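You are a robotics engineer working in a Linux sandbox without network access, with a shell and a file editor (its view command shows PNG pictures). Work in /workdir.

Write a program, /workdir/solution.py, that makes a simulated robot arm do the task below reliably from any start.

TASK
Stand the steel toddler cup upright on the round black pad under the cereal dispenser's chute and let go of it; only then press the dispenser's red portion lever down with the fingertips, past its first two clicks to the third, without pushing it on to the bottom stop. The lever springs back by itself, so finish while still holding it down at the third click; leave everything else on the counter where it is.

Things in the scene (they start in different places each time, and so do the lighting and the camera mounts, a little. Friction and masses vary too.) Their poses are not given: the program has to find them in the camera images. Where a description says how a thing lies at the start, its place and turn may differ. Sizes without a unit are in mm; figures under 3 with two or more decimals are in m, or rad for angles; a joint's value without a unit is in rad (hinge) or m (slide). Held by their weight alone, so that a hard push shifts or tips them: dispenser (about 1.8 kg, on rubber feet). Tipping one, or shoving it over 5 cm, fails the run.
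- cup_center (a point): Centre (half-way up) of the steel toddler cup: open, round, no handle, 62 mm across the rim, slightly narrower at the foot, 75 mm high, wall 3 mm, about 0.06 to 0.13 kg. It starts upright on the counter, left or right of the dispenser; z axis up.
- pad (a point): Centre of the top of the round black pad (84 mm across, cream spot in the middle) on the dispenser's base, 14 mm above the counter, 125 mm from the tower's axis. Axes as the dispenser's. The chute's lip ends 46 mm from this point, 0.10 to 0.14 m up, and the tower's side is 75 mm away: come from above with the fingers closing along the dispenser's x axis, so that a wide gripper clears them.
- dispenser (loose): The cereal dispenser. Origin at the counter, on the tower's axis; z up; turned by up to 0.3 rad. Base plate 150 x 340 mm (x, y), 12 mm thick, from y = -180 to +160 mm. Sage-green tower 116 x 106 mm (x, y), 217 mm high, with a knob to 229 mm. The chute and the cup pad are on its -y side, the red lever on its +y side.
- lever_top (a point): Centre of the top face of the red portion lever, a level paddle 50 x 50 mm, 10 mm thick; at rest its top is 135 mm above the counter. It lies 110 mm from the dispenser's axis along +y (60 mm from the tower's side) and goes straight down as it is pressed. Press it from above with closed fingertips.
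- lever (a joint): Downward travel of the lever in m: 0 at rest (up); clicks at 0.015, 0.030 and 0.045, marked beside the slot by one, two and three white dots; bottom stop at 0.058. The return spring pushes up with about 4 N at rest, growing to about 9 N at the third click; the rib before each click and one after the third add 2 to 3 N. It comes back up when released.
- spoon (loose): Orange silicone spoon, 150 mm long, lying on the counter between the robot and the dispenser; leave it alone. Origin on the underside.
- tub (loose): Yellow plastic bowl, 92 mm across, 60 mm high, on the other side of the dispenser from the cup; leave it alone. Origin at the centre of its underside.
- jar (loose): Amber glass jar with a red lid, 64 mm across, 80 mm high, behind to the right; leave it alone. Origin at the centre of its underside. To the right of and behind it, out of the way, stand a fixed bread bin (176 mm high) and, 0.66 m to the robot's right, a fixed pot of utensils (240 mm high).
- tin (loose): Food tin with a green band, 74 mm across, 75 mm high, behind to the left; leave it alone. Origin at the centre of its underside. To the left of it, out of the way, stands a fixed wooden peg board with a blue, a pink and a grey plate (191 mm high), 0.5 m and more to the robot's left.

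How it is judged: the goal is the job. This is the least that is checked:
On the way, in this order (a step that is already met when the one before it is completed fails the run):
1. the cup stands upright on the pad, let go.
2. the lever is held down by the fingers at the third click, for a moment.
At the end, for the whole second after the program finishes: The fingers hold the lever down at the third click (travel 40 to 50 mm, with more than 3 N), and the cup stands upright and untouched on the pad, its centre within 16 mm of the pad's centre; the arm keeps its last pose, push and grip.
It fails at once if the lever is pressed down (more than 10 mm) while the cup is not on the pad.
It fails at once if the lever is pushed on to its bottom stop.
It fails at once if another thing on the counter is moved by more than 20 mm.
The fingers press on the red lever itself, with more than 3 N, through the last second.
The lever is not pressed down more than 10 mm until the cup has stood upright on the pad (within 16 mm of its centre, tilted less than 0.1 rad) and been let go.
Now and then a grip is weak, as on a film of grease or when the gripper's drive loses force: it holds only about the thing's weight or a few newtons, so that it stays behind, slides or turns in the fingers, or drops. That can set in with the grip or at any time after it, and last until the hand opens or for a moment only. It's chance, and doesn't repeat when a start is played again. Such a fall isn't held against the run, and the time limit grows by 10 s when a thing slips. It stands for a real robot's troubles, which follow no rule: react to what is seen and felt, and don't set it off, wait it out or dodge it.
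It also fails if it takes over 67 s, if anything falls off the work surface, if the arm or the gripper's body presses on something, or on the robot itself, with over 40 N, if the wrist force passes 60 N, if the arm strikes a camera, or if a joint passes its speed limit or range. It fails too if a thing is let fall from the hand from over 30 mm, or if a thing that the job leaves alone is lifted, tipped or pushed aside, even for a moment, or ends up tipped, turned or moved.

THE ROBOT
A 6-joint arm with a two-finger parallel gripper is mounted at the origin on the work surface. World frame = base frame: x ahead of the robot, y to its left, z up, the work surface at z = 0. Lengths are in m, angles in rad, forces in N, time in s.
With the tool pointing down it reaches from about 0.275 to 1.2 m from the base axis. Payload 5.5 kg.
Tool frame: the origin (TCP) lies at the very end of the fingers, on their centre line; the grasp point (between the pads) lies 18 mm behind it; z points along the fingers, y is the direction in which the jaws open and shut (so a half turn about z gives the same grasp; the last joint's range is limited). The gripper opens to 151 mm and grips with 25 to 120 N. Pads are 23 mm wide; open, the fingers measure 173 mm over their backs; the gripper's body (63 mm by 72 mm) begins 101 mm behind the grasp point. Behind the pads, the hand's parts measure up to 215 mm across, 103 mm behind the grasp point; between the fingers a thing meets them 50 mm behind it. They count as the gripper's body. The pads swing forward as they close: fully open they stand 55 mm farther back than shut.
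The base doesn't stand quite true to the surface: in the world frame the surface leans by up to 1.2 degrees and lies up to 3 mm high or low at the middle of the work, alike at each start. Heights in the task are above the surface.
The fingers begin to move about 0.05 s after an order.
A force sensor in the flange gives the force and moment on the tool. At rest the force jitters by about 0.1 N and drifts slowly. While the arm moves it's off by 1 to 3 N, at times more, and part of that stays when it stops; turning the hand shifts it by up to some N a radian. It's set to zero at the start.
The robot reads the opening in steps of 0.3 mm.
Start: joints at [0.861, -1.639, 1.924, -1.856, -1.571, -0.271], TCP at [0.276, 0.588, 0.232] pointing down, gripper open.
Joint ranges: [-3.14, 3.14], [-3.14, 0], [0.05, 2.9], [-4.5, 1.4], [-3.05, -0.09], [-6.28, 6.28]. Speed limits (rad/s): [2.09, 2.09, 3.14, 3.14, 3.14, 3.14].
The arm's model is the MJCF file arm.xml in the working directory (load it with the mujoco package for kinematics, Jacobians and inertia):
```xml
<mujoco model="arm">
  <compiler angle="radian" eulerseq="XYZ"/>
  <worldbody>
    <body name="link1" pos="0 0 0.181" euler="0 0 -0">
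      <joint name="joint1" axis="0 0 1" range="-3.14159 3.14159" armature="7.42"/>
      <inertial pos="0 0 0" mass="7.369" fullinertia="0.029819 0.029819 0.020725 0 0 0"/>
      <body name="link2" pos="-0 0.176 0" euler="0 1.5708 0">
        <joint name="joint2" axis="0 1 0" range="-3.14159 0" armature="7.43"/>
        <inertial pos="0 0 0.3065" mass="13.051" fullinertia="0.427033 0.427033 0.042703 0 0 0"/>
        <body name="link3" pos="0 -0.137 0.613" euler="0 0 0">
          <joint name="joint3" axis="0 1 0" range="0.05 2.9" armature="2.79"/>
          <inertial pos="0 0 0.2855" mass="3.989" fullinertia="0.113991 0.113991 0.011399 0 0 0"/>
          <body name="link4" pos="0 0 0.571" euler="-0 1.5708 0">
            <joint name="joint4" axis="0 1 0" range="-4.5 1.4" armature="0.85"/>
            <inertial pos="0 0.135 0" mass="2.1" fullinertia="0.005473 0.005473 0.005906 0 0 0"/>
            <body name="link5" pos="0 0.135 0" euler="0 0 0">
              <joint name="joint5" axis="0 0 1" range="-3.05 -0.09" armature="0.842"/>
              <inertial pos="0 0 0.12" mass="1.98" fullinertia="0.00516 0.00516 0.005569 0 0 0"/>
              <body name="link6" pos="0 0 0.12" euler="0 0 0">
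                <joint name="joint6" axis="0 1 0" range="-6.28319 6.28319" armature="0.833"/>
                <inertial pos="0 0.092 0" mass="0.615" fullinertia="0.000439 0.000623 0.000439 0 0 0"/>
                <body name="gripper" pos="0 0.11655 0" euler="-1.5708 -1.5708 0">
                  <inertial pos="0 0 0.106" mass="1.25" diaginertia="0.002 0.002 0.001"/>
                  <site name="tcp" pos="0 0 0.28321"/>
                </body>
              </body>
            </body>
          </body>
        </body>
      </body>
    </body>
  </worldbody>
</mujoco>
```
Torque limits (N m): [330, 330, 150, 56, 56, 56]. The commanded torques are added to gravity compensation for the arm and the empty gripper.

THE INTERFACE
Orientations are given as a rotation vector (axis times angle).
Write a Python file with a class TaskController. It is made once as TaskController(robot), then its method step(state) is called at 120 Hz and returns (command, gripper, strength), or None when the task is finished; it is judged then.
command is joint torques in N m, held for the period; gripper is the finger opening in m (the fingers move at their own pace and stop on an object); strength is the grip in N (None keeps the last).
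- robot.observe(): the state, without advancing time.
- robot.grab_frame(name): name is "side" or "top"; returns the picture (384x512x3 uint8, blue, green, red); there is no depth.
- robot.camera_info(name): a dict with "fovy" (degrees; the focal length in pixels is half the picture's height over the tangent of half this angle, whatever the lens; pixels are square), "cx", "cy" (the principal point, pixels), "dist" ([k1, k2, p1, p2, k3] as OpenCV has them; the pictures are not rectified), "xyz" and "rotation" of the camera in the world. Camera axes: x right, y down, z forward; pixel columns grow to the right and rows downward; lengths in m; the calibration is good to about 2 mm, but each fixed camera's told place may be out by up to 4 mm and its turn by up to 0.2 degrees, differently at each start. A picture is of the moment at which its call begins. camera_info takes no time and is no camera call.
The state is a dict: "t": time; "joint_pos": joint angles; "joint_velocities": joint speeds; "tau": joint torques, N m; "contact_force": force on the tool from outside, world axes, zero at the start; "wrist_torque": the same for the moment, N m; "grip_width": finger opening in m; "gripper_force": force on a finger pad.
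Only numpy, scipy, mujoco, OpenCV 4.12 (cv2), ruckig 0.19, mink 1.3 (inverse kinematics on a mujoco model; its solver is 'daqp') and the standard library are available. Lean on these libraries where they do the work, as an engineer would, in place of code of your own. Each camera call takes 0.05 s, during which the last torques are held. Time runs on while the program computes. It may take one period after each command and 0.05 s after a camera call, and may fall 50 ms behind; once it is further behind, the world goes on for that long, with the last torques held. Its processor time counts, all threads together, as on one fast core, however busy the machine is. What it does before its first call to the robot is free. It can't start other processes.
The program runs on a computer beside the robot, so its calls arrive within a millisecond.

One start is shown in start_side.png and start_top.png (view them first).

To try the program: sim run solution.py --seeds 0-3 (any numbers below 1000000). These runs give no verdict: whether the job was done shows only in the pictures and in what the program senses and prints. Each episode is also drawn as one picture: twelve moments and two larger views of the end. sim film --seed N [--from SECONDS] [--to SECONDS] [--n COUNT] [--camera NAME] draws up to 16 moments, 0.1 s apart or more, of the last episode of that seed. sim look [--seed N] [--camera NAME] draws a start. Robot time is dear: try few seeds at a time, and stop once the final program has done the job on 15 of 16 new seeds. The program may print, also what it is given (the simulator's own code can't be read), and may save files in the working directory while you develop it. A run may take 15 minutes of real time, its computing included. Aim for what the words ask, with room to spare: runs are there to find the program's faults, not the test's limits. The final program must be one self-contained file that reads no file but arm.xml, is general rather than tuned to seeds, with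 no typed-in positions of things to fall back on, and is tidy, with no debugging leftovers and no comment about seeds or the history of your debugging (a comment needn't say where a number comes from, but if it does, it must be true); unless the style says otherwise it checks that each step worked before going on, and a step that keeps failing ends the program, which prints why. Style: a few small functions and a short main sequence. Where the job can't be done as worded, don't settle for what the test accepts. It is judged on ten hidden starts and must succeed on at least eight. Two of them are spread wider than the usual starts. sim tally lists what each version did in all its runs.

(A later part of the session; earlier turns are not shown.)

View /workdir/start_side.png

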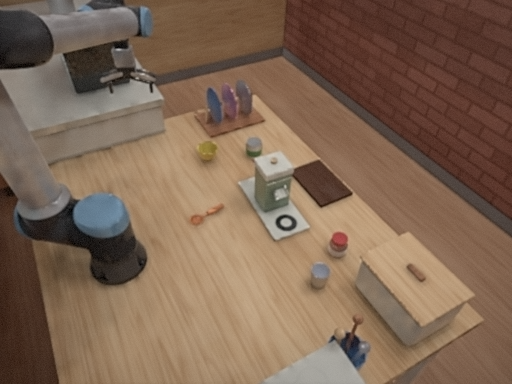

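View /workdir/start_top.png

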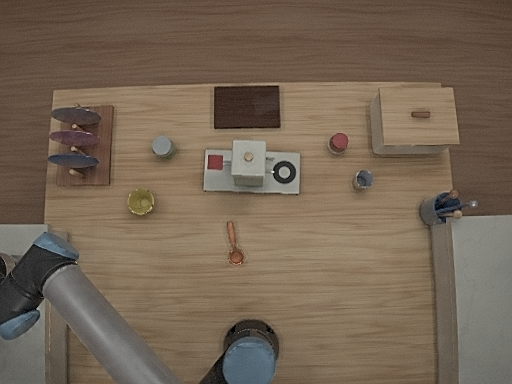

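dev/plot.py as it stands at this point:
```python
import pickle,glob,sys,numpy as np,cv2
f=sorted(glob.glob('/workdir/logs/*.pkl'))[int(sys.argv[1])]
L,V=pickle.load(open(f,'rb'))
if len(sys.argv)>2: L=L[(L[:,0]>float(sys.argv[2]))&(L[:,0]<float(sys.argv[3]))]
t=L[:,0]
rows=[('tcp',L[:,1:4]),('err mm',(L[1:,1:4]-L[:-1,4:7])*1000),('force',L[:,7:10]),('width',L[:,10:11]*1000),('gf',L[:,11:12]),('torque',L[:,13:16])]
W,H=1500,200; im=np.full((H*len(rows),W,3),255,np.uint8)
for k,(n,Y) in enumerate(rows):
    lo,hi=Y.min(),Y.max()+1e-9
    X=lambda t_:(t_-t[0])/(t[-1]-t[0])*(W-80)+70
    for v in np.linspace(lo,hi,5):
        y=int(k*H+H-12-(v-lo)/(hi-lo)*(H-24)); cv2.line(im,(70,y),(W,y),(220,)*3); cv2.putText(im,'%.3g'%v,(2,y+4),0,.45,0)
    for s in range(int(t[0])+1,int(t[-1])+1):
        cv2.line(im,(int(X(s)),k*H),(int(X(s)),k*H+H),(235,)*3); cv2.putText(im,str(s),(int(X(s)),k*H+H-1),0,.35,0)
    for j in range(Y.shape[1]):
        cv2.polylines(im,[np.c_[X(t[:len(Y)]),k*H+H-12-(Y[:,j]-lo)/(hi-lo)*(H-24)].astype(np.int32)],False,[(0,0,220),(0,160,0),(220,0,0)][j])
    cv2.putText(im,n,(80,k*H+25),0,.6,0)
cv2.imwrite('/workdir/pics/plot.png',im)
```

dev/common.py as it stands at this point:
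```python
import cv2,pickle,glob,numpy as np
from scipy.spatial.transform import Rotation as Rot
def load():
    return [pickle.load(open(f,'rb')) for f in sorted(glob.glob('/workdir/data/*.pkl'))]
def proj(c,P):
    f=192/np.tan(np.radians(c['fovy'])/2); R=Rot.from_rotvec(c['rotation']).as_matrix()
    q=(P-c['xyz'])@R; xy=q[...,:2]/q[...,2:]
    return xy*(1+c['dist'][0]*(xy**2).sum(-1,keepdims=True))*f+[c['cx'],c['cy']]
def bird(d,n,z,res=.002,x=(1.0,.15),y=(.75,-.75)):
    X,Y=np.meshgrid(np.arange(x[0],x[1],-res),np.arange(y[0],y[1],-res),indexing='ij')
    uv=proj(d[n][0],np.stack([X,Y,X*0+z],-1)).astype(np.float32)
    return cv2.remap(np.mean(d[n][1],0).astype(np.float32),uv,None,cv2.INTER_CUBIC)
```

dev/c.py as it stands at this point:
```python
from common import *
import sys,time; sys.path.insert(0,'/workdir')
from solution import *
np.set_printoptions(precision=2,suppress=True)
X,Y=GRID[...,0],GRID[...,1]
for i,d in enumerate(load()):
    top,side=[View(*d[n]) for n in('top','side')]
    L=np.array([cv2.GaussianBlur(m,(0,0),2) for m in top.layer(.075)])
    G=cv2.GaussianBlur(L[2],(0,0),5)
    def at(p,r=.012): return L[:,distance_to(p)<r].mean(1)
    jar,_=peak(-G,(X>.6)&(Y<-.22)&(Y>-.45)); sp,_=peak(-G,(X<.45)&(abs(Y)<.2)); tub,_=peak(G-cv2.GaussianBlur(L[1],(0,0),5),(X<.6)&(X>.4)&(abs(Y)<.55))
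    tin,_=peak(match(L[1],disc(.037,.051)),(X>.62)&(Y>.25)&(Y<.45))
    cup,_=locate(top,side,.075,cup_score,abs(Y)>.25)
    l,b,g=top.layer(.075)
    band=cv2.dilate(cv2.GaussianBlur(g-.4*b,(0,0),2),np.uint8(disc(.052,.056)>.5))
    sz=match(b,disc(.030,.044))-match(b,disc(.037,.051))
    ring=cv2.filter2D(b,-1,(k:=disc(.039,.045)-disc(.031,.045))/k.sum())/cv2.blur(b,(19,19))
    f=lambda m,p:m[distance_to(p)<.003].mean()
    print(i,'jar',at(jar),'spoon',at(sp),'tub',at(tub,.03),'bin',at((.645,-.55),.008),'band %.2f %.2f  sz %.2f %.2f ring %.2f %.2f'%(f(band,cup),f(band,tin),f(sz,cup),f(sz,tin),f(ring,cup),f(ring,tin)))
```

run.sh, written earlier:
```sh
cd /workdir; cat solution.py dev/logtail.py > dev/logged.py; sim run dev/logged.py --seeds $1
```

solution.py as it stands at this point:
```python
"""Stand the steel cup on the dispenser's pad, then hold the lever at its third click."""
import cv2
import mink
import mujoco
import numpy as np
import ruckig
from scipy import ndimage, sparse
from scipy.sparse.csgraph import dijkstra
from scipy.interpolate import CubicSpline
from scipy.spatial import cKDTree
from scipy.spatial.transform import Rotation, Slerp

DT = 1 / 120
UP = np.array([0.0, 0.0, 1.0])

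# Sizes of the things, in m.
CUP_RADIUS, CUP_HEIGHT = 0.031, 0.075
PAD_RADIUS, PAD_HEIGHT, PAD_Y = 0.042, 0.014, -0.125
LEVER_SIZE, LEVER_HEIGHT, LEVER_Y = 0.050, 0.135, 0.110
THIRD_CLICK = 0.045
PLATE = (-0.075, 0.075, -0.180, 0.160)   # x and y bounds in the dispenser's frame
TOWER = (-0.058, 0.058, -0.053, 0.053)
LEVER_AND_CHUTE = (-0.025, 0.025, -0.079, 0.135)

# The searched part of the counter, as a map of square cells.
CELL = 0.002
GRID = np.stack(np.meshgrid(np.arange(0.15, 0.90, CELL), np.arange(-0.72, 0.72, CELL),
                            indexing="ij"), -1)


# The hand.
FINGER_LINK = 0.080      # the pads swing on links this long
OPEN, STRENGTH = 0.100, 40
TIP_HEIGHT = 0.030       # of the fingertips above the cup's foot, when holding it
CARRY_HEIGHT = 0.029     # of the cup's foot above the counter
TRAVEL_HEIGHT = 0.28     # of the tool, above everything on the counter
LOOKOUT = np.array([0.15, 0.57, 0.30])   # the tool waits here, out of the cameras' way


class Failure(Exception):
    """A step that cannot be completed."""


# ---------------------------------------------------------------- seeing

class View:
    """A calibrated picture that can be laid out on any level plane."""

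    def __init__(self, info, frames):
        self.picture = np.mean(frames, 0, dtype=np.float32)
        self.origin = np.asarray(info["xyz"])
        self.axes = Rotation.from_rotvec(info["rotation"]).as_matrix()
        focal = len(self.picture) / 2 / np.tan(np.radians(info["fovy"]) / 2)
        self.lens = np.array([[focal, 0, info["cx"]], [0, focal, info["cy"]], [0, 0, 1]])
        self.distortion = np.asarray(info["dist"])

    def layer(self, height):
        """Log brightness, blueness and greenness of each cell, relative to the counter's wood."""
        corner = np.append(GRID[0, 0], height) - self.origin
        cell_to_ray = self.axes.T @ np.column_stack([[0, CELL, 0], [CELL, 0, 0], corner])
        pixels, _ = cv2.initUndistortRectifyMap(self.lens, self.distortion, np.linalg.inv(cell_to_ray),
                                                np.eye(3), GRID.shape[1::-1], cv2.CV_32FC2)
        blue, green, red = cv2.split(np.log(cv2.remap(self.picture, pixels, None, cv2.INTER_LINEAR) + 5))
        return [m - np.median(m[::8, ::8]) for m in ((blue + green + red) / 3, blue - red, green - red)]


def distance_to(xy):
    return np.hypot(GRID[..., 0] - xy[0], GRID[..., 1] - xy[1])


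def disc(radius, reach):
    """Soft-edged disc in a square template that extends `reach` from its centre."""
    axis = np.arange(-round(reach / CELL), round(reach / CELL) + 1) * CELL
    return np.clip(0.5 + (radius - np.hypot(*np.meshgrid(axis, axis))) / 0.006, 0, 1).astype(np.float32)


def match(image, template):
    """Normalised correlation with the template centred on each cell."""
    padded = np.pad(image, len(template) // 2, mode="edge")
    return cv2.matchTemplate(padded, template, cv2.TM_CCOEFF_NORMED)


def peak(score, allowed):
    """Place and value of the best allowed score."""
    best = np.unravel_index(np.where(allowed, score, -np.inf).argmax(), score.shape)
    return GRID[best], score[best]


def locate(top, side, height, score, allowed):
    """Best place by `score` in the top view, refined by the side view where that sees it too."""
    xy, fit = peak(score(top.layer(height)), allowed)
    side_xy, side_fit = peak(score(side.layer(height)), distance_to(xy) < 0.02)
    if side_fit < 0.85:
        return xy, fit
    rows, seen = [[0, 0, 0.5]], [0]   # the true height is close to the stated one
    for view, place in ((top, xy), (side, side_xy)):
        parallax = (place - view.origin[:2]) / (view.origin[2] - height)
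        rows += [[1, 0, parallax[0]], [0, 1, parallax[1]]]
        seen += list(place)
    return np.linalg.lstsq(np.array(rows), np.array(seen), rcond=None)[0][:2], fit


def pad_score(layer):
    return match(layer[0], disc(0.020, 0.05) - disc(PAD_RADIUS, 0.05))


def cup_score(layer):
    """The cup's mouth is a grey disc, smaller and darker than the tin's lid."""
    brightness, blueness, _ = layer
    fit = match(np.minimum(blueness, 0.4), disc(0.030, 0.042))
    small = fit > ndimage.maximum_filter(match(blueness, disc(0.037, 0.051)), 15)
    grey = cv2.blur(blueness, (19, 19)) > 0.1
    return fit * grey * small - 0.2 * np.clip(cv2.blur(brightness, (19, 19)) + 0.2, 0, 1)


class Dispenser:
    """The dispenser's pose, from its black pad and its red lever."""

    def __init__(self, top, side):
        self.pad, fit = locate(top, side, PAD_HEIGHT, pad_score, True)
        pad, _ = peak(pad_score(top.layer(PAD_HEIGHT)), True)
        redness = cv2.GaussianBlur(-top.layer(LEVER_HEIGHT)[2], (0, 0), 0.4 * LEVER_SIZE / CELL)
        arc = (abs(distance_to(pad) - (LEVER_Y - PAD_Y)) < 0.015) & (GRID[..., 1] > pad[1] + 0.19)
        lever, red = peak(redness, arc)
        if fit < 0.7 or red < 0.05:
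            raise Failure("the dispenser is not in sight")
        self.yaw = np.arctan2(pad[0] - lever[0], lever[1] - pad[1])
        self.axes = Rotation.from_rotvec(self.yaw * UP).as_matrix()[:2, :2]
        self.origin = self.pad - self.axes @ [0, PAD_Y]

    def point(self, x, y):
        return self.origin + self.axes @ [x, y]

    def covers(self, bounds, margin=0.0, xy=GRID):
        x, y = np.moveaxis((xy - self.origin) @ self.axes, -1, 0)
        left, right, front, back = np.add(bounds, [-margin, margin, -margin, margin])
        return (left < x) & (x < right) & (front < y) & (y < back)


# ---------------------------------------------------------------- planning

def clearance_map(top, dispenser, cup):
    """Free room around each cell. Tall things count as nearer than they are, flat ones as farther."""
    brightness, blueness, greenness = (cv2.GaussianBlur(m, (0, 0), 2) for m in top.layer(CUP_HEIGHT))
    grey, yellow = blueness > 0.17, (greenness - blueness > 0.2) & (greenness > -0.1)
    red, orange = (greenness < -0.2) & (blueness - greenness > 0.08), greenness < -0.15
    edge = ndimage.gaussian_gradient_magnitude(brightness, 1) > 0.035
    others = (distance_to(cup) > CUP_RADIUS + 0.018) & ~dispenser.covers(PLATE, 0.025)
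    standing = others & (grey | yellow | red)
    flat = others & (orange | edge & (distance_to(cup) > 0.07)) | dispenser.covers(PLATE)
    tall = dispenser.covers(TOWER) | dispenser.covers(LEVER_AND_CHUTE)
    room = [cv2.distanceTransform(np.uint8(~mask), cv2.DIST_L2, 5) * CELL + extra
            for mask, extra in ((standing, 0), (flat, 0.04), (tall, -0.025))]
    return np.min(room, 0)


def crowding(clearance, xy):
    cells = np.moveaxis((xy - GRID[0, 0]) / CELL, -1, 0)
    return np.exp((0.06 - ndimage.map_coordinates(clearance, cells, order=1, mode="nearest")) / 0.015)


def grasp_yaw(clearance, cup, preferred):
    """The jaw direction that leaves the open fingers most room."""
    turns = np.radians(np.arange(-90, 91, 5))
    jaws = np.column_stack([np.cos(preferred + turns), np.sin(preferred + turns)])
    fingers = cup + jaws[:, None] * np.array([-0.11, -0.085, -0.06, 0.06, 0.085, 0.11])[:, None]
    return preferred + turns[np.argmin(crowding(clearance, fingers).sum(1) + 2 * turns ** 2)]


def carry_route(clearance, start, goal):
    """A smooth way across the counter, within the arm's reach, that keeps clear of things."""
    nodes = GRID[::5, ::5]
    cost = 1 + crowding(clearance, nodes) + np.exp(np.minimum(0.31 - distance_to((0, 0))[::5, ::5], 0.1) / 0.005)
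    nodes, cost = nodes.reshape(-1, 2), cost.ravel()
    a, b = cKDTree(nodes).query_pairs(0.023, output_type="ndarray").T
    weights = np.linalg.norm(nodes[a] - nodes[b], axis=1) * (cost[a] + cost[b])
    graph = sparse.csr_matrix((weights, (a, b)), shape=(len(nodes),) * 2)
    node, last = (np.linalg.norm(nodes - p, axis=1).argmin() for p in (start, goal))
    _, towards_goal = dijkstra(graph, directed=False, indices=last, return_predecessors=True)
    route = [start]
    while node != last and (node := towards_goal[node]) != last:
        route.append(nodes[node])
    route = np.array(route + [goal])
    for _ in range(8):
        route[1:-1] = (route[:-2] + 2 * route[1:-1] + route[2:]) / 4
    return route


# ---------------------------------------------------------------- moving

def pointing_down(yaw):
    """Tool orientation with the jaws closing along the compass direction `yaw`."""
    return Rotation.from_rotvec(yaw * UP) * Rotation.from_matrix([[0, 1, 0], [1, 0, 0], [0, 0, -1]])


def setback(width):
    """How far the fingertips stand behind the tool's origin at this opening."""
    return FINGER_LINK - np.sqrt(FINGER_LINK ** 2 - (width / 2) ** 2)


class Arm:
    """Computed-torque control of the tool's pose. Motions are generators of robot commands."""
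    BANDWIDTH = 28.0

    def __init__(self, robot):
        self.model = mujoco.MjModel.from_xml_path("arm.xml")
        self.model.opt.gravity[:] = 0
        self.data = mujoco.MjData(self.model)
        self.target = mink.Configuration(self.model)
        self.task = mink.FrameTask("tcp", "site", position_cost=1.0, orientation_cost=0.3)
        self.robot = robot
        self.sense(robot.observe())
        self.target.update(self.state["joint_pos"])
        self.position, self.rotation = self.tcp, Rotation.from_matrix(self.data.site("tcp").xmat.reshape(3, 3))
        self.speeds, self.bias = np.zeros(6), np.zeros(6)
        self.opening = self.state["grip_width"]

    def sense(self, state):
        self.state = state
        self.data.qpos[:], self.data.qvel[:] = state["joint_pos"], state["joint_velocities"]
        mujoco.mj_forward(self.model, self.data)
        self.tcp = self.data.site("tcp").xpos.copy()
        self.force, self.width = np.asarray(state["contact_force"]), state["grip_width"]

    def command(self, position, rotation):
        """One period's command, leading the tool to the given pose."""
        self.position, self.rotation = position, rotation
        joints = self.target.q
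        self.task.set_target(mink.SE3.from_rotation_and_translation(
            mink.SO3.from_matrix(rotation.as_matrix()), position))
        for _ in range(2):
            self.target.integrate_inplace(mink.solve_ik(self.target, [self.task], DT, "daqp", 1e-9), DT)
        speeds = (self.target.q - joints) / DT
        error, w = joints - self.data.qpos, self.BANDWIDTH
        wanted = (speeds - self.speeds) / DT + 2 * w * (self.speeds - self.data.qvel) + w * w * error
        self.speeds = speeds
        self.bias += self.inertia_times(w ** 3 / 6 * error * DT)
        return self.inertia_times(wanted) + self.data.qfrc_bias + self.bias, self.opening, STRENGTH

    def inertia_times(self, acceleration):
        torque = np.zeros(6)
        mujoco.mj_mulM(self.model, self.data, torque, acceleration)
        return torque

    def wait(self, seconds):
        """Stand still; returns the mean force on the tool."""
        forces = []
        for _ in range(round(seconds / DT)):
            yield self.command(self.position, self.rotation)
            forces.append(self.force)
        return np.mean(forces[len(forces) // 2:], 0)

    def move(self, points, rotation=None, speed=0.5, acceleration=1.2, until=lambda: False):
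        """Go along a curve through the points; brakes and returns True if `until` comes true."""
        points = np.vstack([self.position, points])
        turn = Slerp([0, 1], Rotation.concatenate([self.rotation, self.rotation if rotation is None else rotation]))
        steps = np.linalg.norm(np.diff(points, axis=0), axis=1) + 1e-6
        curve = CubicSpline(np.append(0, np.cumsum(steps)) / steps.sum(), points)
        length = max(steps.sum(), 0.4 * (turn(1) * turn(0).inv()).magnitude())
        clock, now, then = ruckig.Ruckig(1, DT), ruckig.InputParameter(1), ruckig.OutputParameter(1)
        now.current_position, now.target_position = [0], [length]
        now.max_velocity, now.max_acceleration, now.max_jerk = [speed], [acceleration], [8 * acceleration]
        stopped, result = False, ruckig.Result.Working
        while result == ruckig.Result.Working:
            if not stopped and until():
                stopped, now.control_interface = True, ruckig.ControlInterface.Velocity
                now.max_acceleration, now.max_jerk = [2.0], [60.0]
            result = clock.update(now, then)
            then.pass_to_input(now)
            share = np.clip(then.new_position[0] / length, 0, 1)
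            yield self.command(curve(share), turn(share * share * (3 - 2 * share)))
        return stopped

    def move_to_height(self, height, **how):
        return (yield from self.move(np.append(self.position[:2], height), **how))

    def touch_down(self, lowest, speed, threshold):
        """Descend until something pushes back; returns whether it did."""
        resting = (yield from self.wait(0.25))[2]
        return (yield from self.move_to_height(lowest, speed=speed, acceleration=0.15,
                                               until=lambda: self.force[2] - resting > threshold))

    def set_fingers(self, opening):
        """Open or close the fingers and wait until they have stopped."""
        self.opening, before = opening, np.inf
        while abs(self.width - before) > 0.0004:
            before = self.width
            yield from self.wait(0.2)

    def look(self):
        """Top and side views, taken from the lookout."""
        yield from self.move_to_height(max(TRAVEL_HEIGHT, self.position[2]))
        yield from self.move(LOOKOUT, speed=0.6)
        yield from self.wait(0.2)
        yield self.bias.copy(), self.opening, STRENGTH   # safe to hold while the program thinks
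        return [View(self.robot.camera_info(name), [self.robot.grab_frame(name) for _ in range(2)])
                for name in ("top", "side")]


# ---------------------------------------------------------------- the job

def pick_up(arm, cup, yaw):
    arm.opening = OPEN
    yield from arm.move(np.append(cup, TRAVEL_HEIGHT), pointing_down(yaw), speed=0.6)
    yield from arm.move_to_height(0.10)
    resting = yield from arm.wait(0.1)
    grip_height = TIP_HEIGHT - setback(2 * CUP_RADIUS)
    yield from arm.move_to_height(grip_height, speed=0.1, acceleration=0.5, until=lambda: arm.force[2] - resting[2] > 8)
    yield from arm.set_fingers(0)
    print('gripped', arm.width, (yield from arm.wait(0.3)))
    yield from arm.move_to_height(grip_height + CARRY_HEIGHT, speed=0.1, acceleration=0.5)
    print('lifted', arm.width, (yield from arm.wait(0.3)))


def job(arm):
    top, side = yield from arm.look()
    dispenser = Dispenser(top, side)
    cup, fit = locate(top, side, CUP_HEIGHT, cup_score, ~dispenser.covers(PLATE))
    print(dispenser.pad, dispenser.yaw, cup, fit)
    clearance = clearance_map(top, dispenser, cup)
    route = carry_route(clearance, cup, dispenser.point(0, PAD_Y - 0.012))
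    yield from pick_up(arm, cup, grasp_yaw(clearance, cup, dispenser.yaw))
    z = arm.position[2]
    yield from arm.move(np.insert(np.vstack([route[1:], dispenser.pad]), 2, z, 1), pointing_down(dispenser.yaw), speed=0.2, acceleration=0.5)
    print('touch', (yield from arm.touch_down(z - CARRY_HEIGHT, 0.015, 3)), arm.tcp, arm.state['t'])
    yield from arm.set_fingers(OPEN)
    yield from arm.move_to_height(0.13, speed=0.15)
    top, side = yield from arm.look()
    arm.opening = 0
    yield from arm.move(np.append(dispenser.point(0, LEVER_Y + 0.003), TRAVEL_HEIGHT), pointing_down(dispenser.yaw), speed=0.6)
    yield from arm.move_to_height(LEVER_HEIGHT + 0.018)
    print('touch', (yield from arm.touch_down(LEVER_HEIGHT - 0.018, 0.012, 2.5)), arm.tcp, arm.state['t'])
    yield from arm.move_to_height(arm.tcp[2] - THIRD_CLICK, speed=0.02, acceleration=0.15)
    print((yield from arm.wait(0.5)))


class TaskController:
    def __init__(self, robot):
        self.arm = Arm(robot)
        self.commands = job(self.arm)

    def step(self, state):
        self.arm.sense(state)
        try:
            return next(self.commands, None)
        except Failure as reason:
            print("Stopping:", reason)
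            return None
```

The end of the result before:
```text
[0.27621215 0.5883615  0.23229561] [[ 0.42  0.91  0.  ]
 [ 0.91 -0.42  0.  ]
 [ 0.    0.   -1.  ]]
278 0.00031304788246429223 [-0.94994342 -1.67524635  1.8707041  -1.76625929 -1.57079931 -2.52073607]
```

```bash
cd /workdir; python - <<'E'
s=open('solution.py').read()
s=s.replace('''    def touch_down(''','''    def travel(self, xy, rotation=None):
        """Rise above everything, then swing round the base to a place."""
        yield from self.move_to_height(TRAVEL_HEIGHT)
        radius, angle = np.linspace(*[(np.hypot(*p[:2]), np.arctan2(p[1], p[0])) for p in (self.position, xy)], 7)[1:].T
        arc = np.column_stack([radius * np.cos(angle), radius * np.sin(angle), np.full(6, TRAVEL_HEIGHT)])
        yield from self.move(arc, rotation, speed=0.6)

    def touch_down(''')
s=s.replace('''        yield from self.move_to_height(max(TRAVEL_HEIGHT, self.position[2]))
        yield from self.move(LOOKOUT, speed=0.6)
''','''        yield from self.travel(LOOKOUT)
''')
s=s.replace("LOOKOUT = np.array([0.15, 0.57, 0.30])","LOOKOUT = (0.16, 0.58)")
s=s.replace("arm.move(np.append(cup, TRAVEL_HEIGHT), pointing_down(yaw), speed=0.6)","arm.travel(cup, pointing_down(yaw))")
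s=s.replace("arm.move(np.append(dispenser.point(0, LEVER_Y + 0.003), TRAVEL_HEIGHT), pointing_down(dispenser.yaw), speed=0.6)","arm.travel(dispenser.point(0, LEVER_Y + 0.003), pointing_down(dispenser.yaw))")
open('solution.py','w').write(s)
E
sh dev/run.sh 0; python dev/plot.py -1; ls pics
```

View /workdir/pics/plot.png

```text
seed 0: ran (26.84 s, 0.1 s of it while the program computed)
  peaks (forces smoothed over 0.04 s; joint_speed as a share of its limit): {'wrist_N': 22.5, 'joint_speed': 0.5}
  printed:
    [ 0.56927226 -0.1889557 ] -0.2947301052093774 [0.4658969  0.33673101] 0.9425672
    gripped 0.057321000000000004 [-2.06811187 -0.89285951 20.97922005]
    lifted 0.057321000000000004 [ 0.29730545  0.79256512 -1.84157388]
    touch True [ 0.56943086 -0.18919289  0.02953569] 13.1667
    touch True [0.63845611 0.03876009 0.13810234] 22.5333
    [-0.06124023  9.66703379  8.7376133 ]
    /workdir/logs/1799219824624593654.pkl
seed 0 drawn, picture: /workdir/pics/film_19_0.png
1 run
a.png
b.png
film_19_0.png
look_1.png
look_10.png
look_11.png
look_12.png
look_13.png
look_14.png
look_2.png
look_3.png
look_4.png
look_5.png
look_6.png
look_7.png
look_8.png
look_9.png
lt10.png
lt11.png
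lt12.png
lt13.png
lt2.png
lt3.png
lt4.png
lt5.png
lt6.png
lt7.png
lt8.png
lt9.png
m.png
plot.png
s.png
t.png
```

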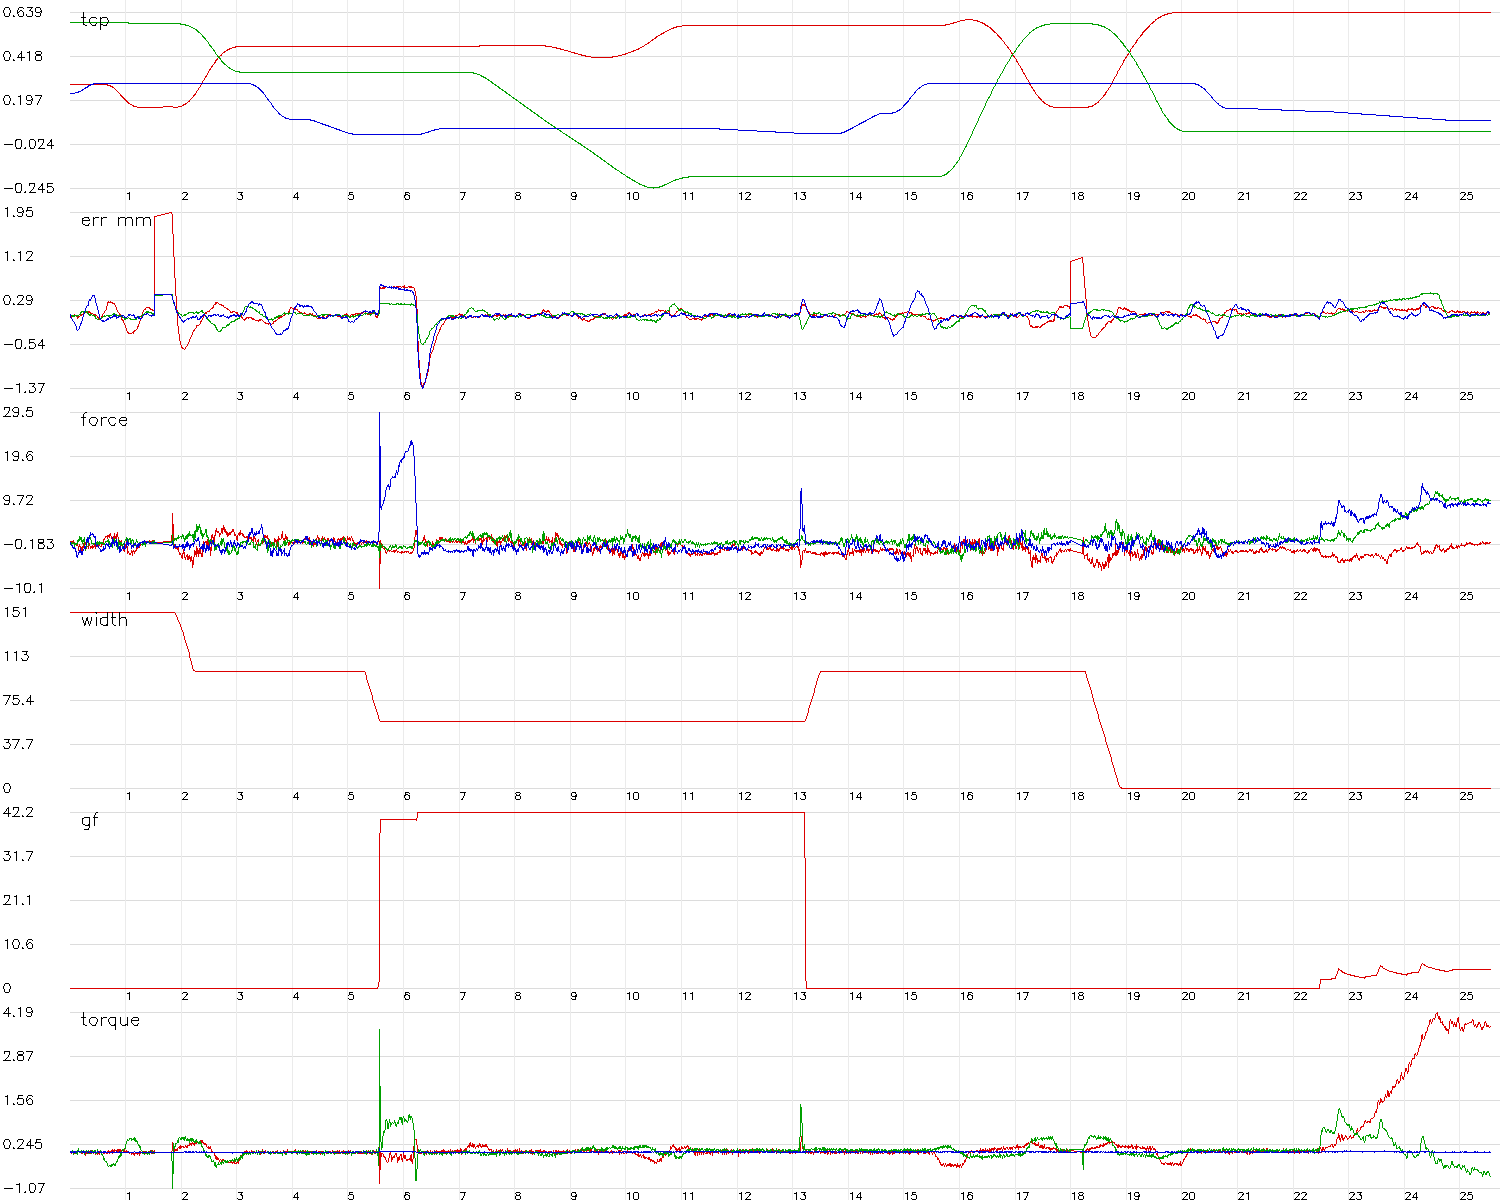

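View /workdir/pics/film_19_0.png

```bash
cd /workdir; python dev/plot.py -1 21.5 26; cat > dev/v.py <<'E'
import pickle,glob,sys,numpy as np,cv2
sys.path.insert(0,'/workdir')
from common import bird
from solution import *
o=[]
for f in sorted(glob.glob('/workdir/logs/*.pkl'))[int(sys.argv[1]):]:
    L,V=pickle.load(open(f,'rb'))
    D=Dispenser(View(*V[0][1:]),View(*V[1][1:])); p=D.pad
    r=[]
    for k in (0,len(V)-2):
        d={'top':V[k][1:],'side':V[k+1][1:]}
        for n in d:
            im=bird(d,n,.089,res=.0008,x=(p[0]+.1,p[0]-.0999),y=(p[1]+.1,p[1]-.0999))*1.3
            cv2.drawMarker(im,(125,125),(0,0,255),markerSize=8); r.append(im)
    o.append(np.hstack(r))
cv2.imwrite('/workdir/pics/a.png',np.vstack(o).clip(0,255).astype(np.uint8))
E
python dev/v.py -1
```

View /workdir/pics/plot.png

View /workdir/pics/a.png

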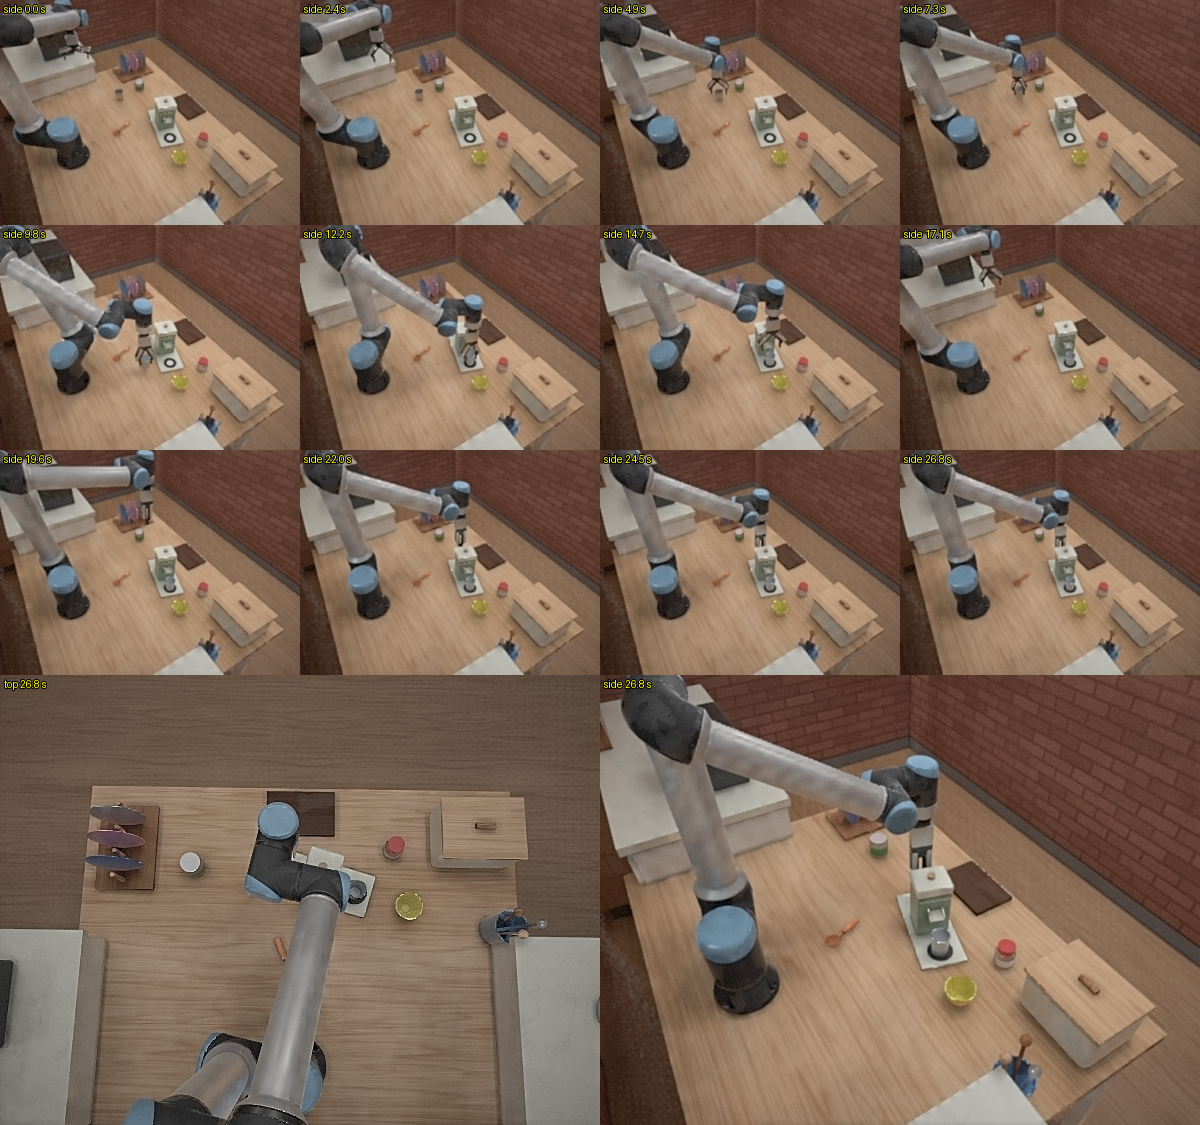

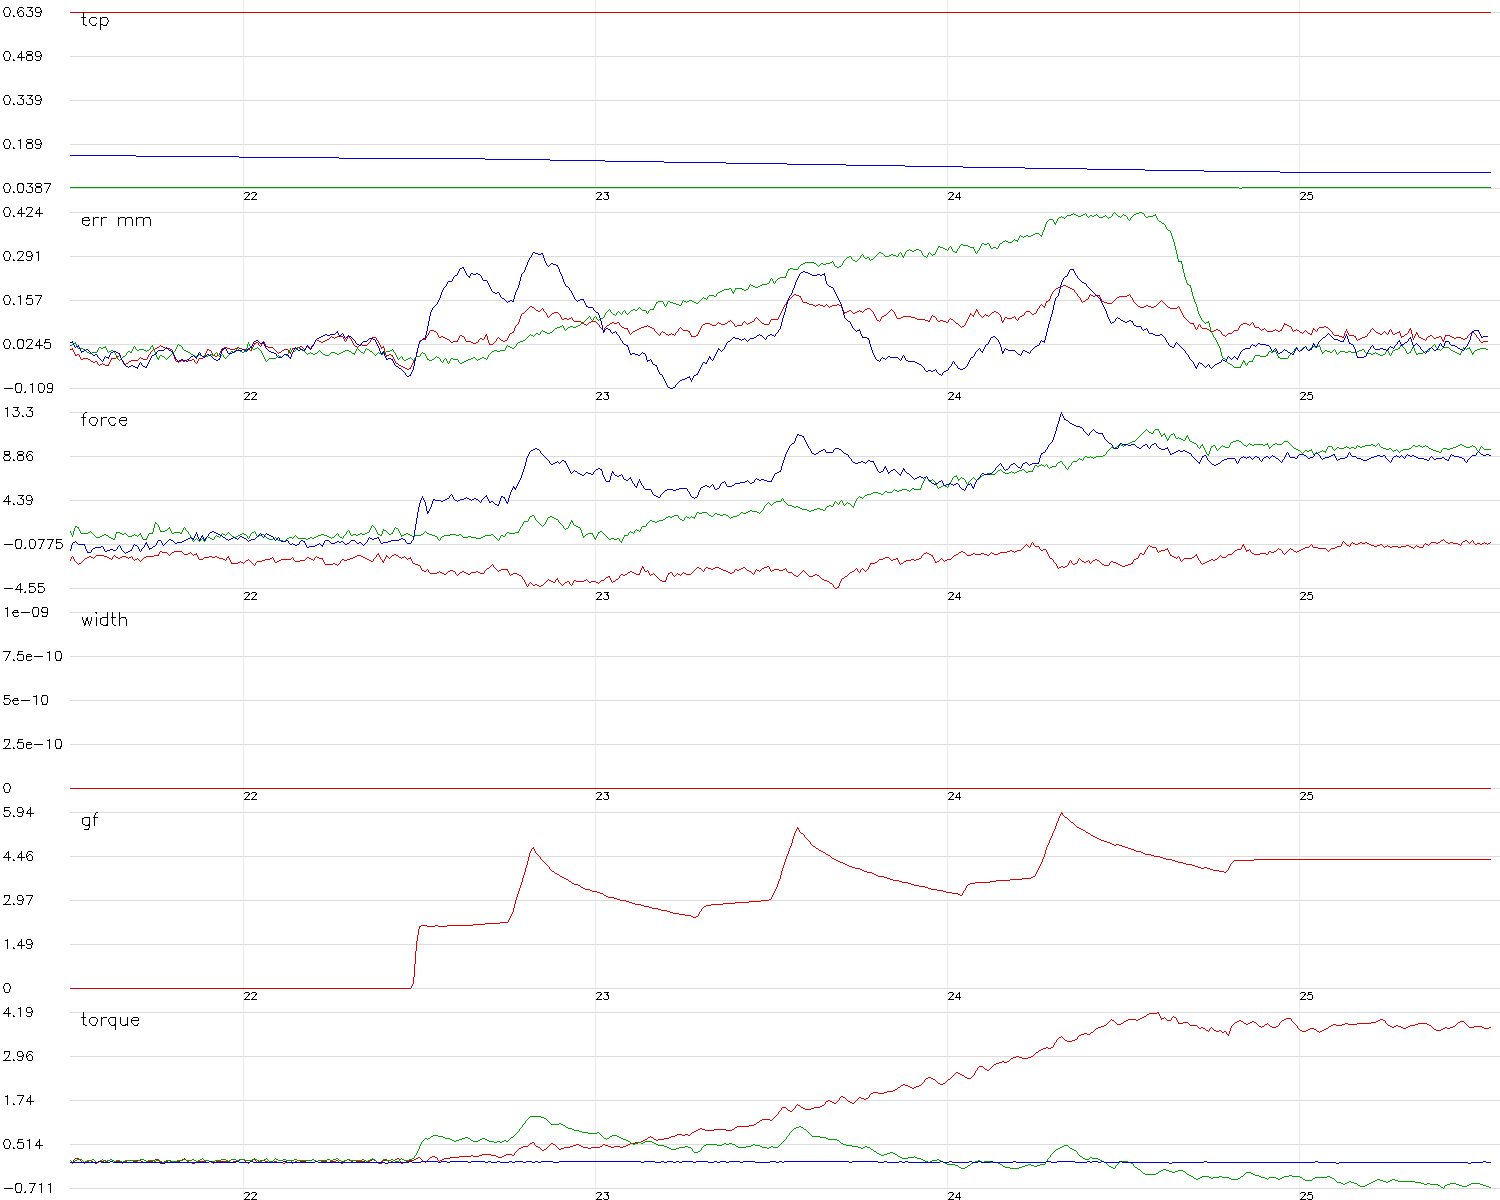

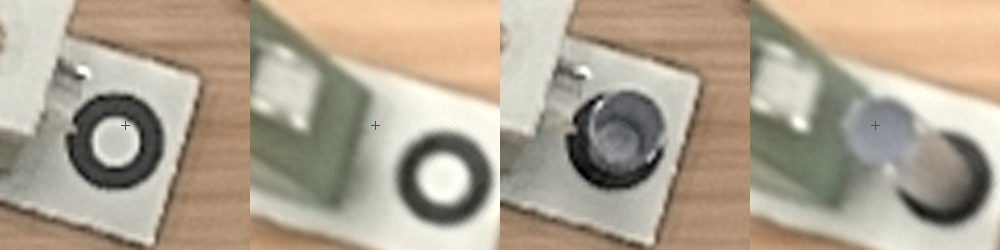

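```bash
cd /workdir; python - <<'E'
s=open('solution.py').read()
s=s.replace('''class Dispenser:''','''def rim_score(layer):
    """Share of a circle of the rim's size along which there is an edge, on any background."""
    slopes = [weight * (cv2.Sobel(m, -1, 1, 0, ksize=5) + 1j * cv2.Sobel(m, -1, 0, 1, ksize=5)) / 128
              for m, weight in zip(layer, (1, 2, 3))]
    edges = sum(g * g for g in slopes) / (sum(abs(g) ** 2 for g in slopes) + 0.015 ** 2)
    ring = disc(CUP_RADIUS + 0.001, 0.04) - disc(CUP_RADIUS - 0.005, 0.04)
    axis = np.arange(len(ring)) - len(ring) // 2
    circle = ring / ring.sum() * np.exp(2j * np.arctan2(axis[:, None], axis))
    return cv2.filter2D(edges.real, -1, circle.real) + cv2.filter2D(edges.imag, -1, circle.imag)


class Dispenser:''')
open('solution.py','w').write(s)
E
cat > dev/c.py <<'E'
from common import *
import sys,time; sys.path.insert(0,'/workdir')
from solution import *
np.set_printoptions(precision=3,suppress=True)
for i,d in enumerate(load()):
    top,side=[View(*d[n]) for n in('top','side')]
    D=Dispenser(top,side)
    cup,_=peak(cup_score(top.layer(.075)),~D.covers(PLATE))
    t=time.process_time();S=rim_score(top.layer(.075));t=time.process_time()-t
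    p,f=peak(S,distance_to(cup)<.05); p2,f2=peak(rim_score(side.layer(.075)),distance_to(cup)<.02)
    print(i,(p-cup)*1000,round(f,2),(p2-cup)*1000,round(f2,2),'empty pad',[round(peak(rim_score(v.layer(.089)),distance_to(D.pad)<.05)[1],2) for v in(top,side)],round(t,3))
L,V=pickle.load(open(sorted(glob.glob('logs/*.pkl'))[-1],'rb'))
D=Dispenser(View(*V[0][1:]),View(*V[1][1:]))
for v in V[2:]:
    p,f=peak(rim_score(View(*v[1:]).layer(.089)),distance_to(D.pad)<.05); print((p-D.pad)*1000,f)
print(L[::120,16:22].round(1))
E
python dev/c.py
```

```text
0 [2. 2.] 0.93 [6. 2.] 0.84 empty pad [np.float32(0.77), np.float32(0.34)] 0.034
1 [-2. -4.] 0.82 [-2.  2.] 0.85 empty pad [np.float32(0.77), np.float32(0.4)] 0.033
2 [ 0. -8.] 0.85 [8. 4.] 0.8 empty pad [np.float32(0.78), np.float32(0.68)] 0.029
3 [-4.  2.] 0.84 [-2. -8.] 0.92 empty pad [np.float32(0.76), np.float32(0.73)] 0.033
4 [-2. -4.] 0.84 [6. 8.] 0.76 empty pad [np.float32(0.76), np.float32(0.33)] 0.028
5 [-6. -2.] 0.78 [6. 8.] 0.84 empty pad [np.float32(0.77), np.float32(0.27)] 0.029
6 [-6.  0.] 0.77 [-6. -2.] 0.87 empty pad [np.float32(0.75), np.float32(0.65)] 0.03
7 [ 2. -4.] 0.82 [ 4. 14.] 0.82 empty pad [np.float32(0.78), np.float32(0.43)] 0.035
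8 [-4.  4.] 0.85 [-6. -8.] 0.85 empty pad [np.float32(0.77), np.float32(0.51)] 0.03
9 [ 4. -2.] 0.78 [-14.  -4.] 0.91 empty pad [np.float32(0.79), np.float32(0.24)] 0.034
10 [-2.  0.] 0.89 [ 0. -6.] 0.88 empty pad [np.float32(0.78), np.float32(0.81)] 0.029
11 [0. 0.] 0.86 [ 2. 10.] 0.89 empty pad [np.float32(0.79), np.float32(0.51)] 0.033
12 [-2. -2.] 0.88 [-10.  -6.] 0.86 empty pad [np.float32(0.75), np.float32(0.33)] 0.028
13 [-2. -6.] 0.77 [ 6. 12.] 0.84 empty pad [np.float32(0.76), np.float32(0.81)] 0.031
14 [-2.  4.] 0.8 [-2. -6.] 0.92 empty pad [np.float32(0.74), np.float32(0.53)] 0.028
15 [-6.  2.] 0.77 [ -6. -10.] 0.89 empty pad [np.float32(0.78), np.float32(0.22)] 0.03
16 [0. 4.] 0.83 [ 2. -8.] 0.87 empty pad [np.float32(0.74), np.float32(0.52)] 0.028
17 [0. 2.] 0.91 [10. 14.] 0.82 empty pad [np.float32(0.77), np.float32(0.71)] 0.031
[-3.272  0.956] 0.77973604
[-1.272 -3.044] 0.64414763
[[ 0.   0.   0.   0.   0.   0. ]
 [ 2.3 -1.4  0.5  0.   0.   0.2]
 [-4.2 -0.2  0.2 -0.  -0.  -0.3]
 [ 1.2  0.3  0.7 -0.1  0.   0.1]
 [-0.1  0.1 -0.1  0.   0.   0. ]
 [ 0.1 -1.  -0.3  0.   0.   0. ]
 [-0.4  8.3  7.8  1.4 -0.1  0. ]
 [-0.9 -0.9 -0.3 -0.1 -0.  -0.1]
 [-1.2 -0.7 -0.6 -0.1  0.  -0.2]
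 [-1.7  0.1 -0.7 -0.1 -0.  -0.2]
 [ 1.   0.5 -0.9 -0.1  0.   0.1]
 [-0.9 -0.5 -0.3 -0.1 -0.  -0.1]
 [ 0.  -0.5 -0.5 -0.1 -0.  -0. ]
 [ 0.1  0.4  0.3  0.   0.1 -0. ]
 [ 0.1 -0.5 -0.3  0.1 -0.   0. ]
 [-0.2  0.7 -0.   0.2 -0.   0. ]
 [ 4.1  0.   0.1 -0.  -0.   0.4]
 [ 2.   0.6  0.  -0.  -0.   0.2]
 [-1.2  0.9  0.   0.  -0.  -0.1]
 [-2.5 -0.2 -0.   0.   0.  -0.3]
 [ 0.2  1.7  1.7 -0.3 -0.   0. ]
 [ 0.1 -0.1  0.1 -0.  -0.  -0. ]
 [ 0.1 -0.   0.   0.   0.   0. ]
 [-1.2  3.5  2.6  0.1 -0.7  0. ]
 [-5.2  5.5  4.5  0.4 -3.2  0. ]
 [-6.   5.2  4.9  0.9 -3.9 -0. ]]
```

```bash
cd /workdir; python - <<'E'
s=open('solution.py').read()
s=s.replace("        self.speeds, self.bias = np.zeros(6), np.zeros(6)\n","        self.speeds = np.zeros(6)\n")
a=s.index("        self.bias += "); b=s.index("    def wait(")
s=s[:a]+'''        torque = np.zeros(6)
        mujoco.mj_mulM(self.model, self.data, torque, wanted)
        return torque + self.data.qfrc_bias, self.opening, STRENGTH

'''+s[b:]
s=s.replace("yield self.bias.copy(),","yield np.zeros(6),")
s=s.replace('''        self.force, self.width = np.asarray(state["contact_force"]), state["grip_width"]
''','''        self.force = np.asarray(state["contact_force"])
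        self.width, self.pad_force = state["grip_width"], state["gripper_force"]
''')
a=s.index("    def touch_down("); b=s.index("    def set_fingers(")
s=s[:a]+'''    def lower(self, height, speed, force, until=lambda: False):
        """Descend to a height; stops and returns True if pushed back by `force` or on `until`."""
        resting = (yield from self.wait(0.2))[2]
        return (yield from self.move_to_height(height, speed=speed, acceleration=0.5,
                                               until=lambda: self.force[2] - resting > force or until()))

'''+s[b:]
a=s.index("def pick_up("); b=s.index("class TaskController")
s=s[:a]+'''def grasp(arm, cup, support, yaw):
    """Close the fingers on the cup from above; returns whether they hold it."""
    arm.opening = OPEN
    yield from arm.travel(cup, pointing_down(yaw))
    yield from arm.move_to_height(support + CUP_HEIGHT + 0.015)
    if (yield from arm.lower(support + GRIP_HEIGHT, speed=0.07, force=7)):
        return False
    yield from arm.set_fingers(0)
    return abs(arm.width - 2 * CUP_RADIUS) < 0.012 and arm.pad_force > STRENGTH / 2


def carry(arm, route, clearance, dispenser):
    """Take the cup to the pad, low over the counter; returns False if the grip gave way or it hit something."""
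    gripped = arm.width

    def in_trouble():
        slide = abs(arm.width - gripped)   # the cup is tapered, so sliding changes the opening
        weak = slide > 0.001 or arm.pad_force < STRENGTH / 2
        free_below = room_at(clearance, arm.tcp[:2]) > FLAT_ROOM + CUP_RADIUS + 0.015
        return weak and free_below or slide > 0.0025 or np.linalg.norm(arm.force[:2] - resting[:2]) > 8

    yield from arm.move_to_height(GRIP_HEIGHT + CARRY_HEIGHT, speed=0.1, acceleration=0.5)
    resting = yield from arm.wait(0.2)
    points = np.insert(np.vstack([route[1:], dispenser.pad]), 2, arm.position[2], axis=1)
    return not (yield from arm.move(points, pointing_down(dispenser.yaw), 0.16, 0.5, in_trouble))


def set_down(arm):
    """Lower the cup until it stands, and let go."""
    t = yield from arm.lower(GRIP_HEIGHT - 0.012, speed=0.015, force=5)
    print('set down', t, arm.tcp, arm.width, arm.state['t'])
    yield from arm.set_fingers(OPEN)
    yield from arm.move_to_height(0.12, speed=0.15)


def press_lever(arm, dispenser):
    """Feel for the lever's top and push it down to the third click; returns whether it is held there."""
    arm.opening = 0
    yield from arm.travel(dispenser.point(0, LEVER_Y + 0.003), pointing_down(dispenser.yaw))
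    yield from arm.lower(LEVER_HEIGHT + 0.018, speed=0.15, force=10)
    resting = (yield from arm.wait(0.2))[2]
    felt = []

    def feel():
        felt.append((arm.tcp[2], arm.pad_force))
        return arm.pad_force > 1

    if not (yield from arm.lower(LEVER_HEIGHT - 0.018, speed=0.012, force=8, until=feel)) or felt[-1][1] <= 1:
        return False
    lever_top = felt[-1][0]
    blocked = yield from arm.lower(lever_top - THIRD_CLICK, speed=0.018, force=14, until=lambda: feel() and False)
    push = (yield from arm.wait(0.4))[2] - resting
    clicks = len(find_peaks([force for _, force in felt], prominence=0.7)[0])
    print(f"Lever: {clicks} clicks, {1000 * (lever_top - arm.tcp[2]):.1f} mm down, held with {push:.1f} N.")
    return not blocked and clicks == 3 and push > 4


def job(arm):
    top, side = yield from arm.look()
    dispenser = Dispenser(top, side)
    cup, fit = locate(top, side, CUP_HEIGHT, cup_score, ~dispenser.covers(PLATE))
    print(dispenser.pad, dispenser.yaw, cup, fit)
    clearance = clearance_map(top, dispenser, cup)
    route = carry_route(clearance, cup, dispenser.point(0, PAD_Y - 0.012))
    ok = (yield from grasp(arm, cup, 0, grasp_yaw(clearance, cup, dispenser.yaw)))
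    print('grasp', ok, arm.width, arm.pad_force)
    ok = ok and (yield from carry(arm, route, clearance, dispenser))
    print('carry', ok, arm.state['t'])
    yield from set_down(arm)
    top, side = yield from arm.look()
    if ok:
        yield from press_lever(arm, dispenser)


'''+s[b:]
s=s.replace("TIP_HEIGHT = 0.030       # of the fingertips above the cup's foot, when holding it\n","GRIP_HEIGHT = 0.025      # of the tool above the cup's foot, when holding it\n")
s=s.replace("FINGER_LINK = 0.080      # the pads swing on links this long\n","")
a=s.index("def setback("); b=s.index("class Arm:"); s=s[:a]+s[b:]
s=s.replace('''def crowding(clearance, xy):
    cells = np.moveaxis((xy - GRID[0, 0]) / CELL, -1, 0)
    return np.exp((0.06 - ndimage.map_coordinates(clearance, cells, order=1, mode="nearest")) / 0.015)
''','''def room_at(clearance, xy):
    row, column = np.moveaxis(np.rint((xy - GRID[0, 0]) / CELL).astype(int), -1, 0)
    return clearance[row.clip(0, len(GRID) - 1), column.clip(0, GRID.shape[1] - 1)]


def crowding(clearance, xy):
    return np.exp((0.06 - room_at(clearance, xy)) / 0.015)
''')
s=s.replace("(flat, 0.04), (tall, -0.025)","(flat, FLAT_ROOM), (tall, -0.03)")
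s=s.replace("TRAVEL_HEIGHT =","FLAT_ROOM = 0.04         # the room credited above flat things, which the cup may pass over\nTRAVEL_HEIGHT =")
s=s.replace("from scipy.sparse.csgraph import dijkstra\nfrom scipy.interpolate import CubicSpline\n","from scipy.interpolate import CubicSpline\nfrom scipy.signal import find_peaks\nfrom scipy.sparse.csgraph import dijkstra\n")
open('solution.py','w').write(s)
E
sh dev/run.sh 1-6; python dev/v.py -6
```

View /workdir/pics/a.png

```text
seed 1: stopped at 0.00 s: the program stopped with an error, or used up its computing time (0.0 s)
  peaks (forces smoothed over 0.04 s; joint_speed as a share of its limit): {'wrist_N': 0.0, 'joint_speed': 0.0}
  printed:
    Traceback (most recent call last):
      File "/workdir/dev/logged.py", line 415, in step
        s.log.append(np.r_[st['t'],a.tcp,a.position,a.force,a.width,st['gripper_force'],a.opening,st['wrist_torque'],a.bias,st['joint_pos']])
                                                                                                                     ^^^^^^
    AttributeError: 'Arm' object has no attribute 'bias'
seed 2: stopped at 0.00 s: the program stopped with an error, or used up its computing time (0.0 s)
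  peaks (forces smoothed over 0.04 s; joint_speed as a share of its limit): {'wrist_N': 0.0, 'joint_speed': 0.0}
  printed:
    Traceback (most recent call last):
      File "/workdir/dev/logged.py", line 415, in step
        s.log.append(np.r_[st['t'],a.tcp,a.position,a.force,a.width,st['gripper_force'],a.opening,st['wrist_torque'],a.bias,st['joint_pos']])
                                                                                                                     ^^^^^^
    AttributeError: 'Arm' object has no attribute 'bias'
seed 3: stopped at 0.00 s: the program stopped with an error, or used up its computing time (0.0 s)
  peaks (forces smoothed over 0.04 s; joint_speed as a share of its limit): {'wrist_N': 0.0, 'joint_speed': 0.0}
  printed:
    Traceback (most recent call last):
      File "/workdir/dev/logged.py", line 415, in step
        s.log.append(np.r_[st['t'],a.tcp,a.position,a.force,a.width,st['gripper_force'],a.opening,st['wrist_torque'],a.bias,st['joint_pos']])
                                                                                                                     ^^^^^^
    AttributeError: 'Arm' object has no attribute 'bias'
seed 4: stopped at 0.00 s: the program stopped with an error, or used up its computing time (0.0 s)
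  peaks (forces smoothed over 0.04 s; joint_speed as a share of its limit): {'wrist_N': 0.0, 'joint_speed': 0.0}
  printed:
    Traceback (most recent call last):
      File "/workdir/dev/logged.py", line 415, in step
        s.log.append(np.r_[st['t'],a.tcp,a.position,a.force,a.width,st['gripper_force'],a.opening,st['wrist_torque'],a.bias,st['joint_pos']])
                                                                                                                     ^^^^^^
    AttributeError: 'Arm' object has no attribute 'bias'
seed 5: stopped at 0.00 s: the program stopped with an error, or used up its computing time (0.0 s)
  peaks (forces smoothed over 0.04 s; joint_speed as a share of its limit): {'wrist_N': 0.0, 'joint_speed': 0.0}
  printed:
    Traceback (most recent call last):
      File "/workdir/dev/logged.py", line 415, in step
        s.log.append(np.r_[st['t'],a.tcp,a.position,a.force,a.width,st['gripper_force'],a.opening,st['wrist_torque'],a.bias,st['joint_pos']])
                                                                                                                     ^^^^^^
    AttributeError: 'Arm' object has no attribute 'bias'
seed 6: stopped at 0.00 s: the program stopped with an error, or used up its computing time (0.0 s)
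  peaks (forces smoothed over 0.04 s; joint_speed as a share of its limit): {'wrist_N': 0.0, 'joint_speed': 0.0}
  printed:
    Traceback (most recent call last):
      File "/workdir/dev/logged.py", line 415, in step
        s.log.append(np.r_[st['t'],a.tcp,a.position,a.force,a.width,st['gripper_force'],a.opening,st['wrist_torque'],a.bias,st['joint_pos']])
                                                                                                                     ^^^^^^
    AttributeError: 'Arm' object has no attribute 'bias'
6 run
```

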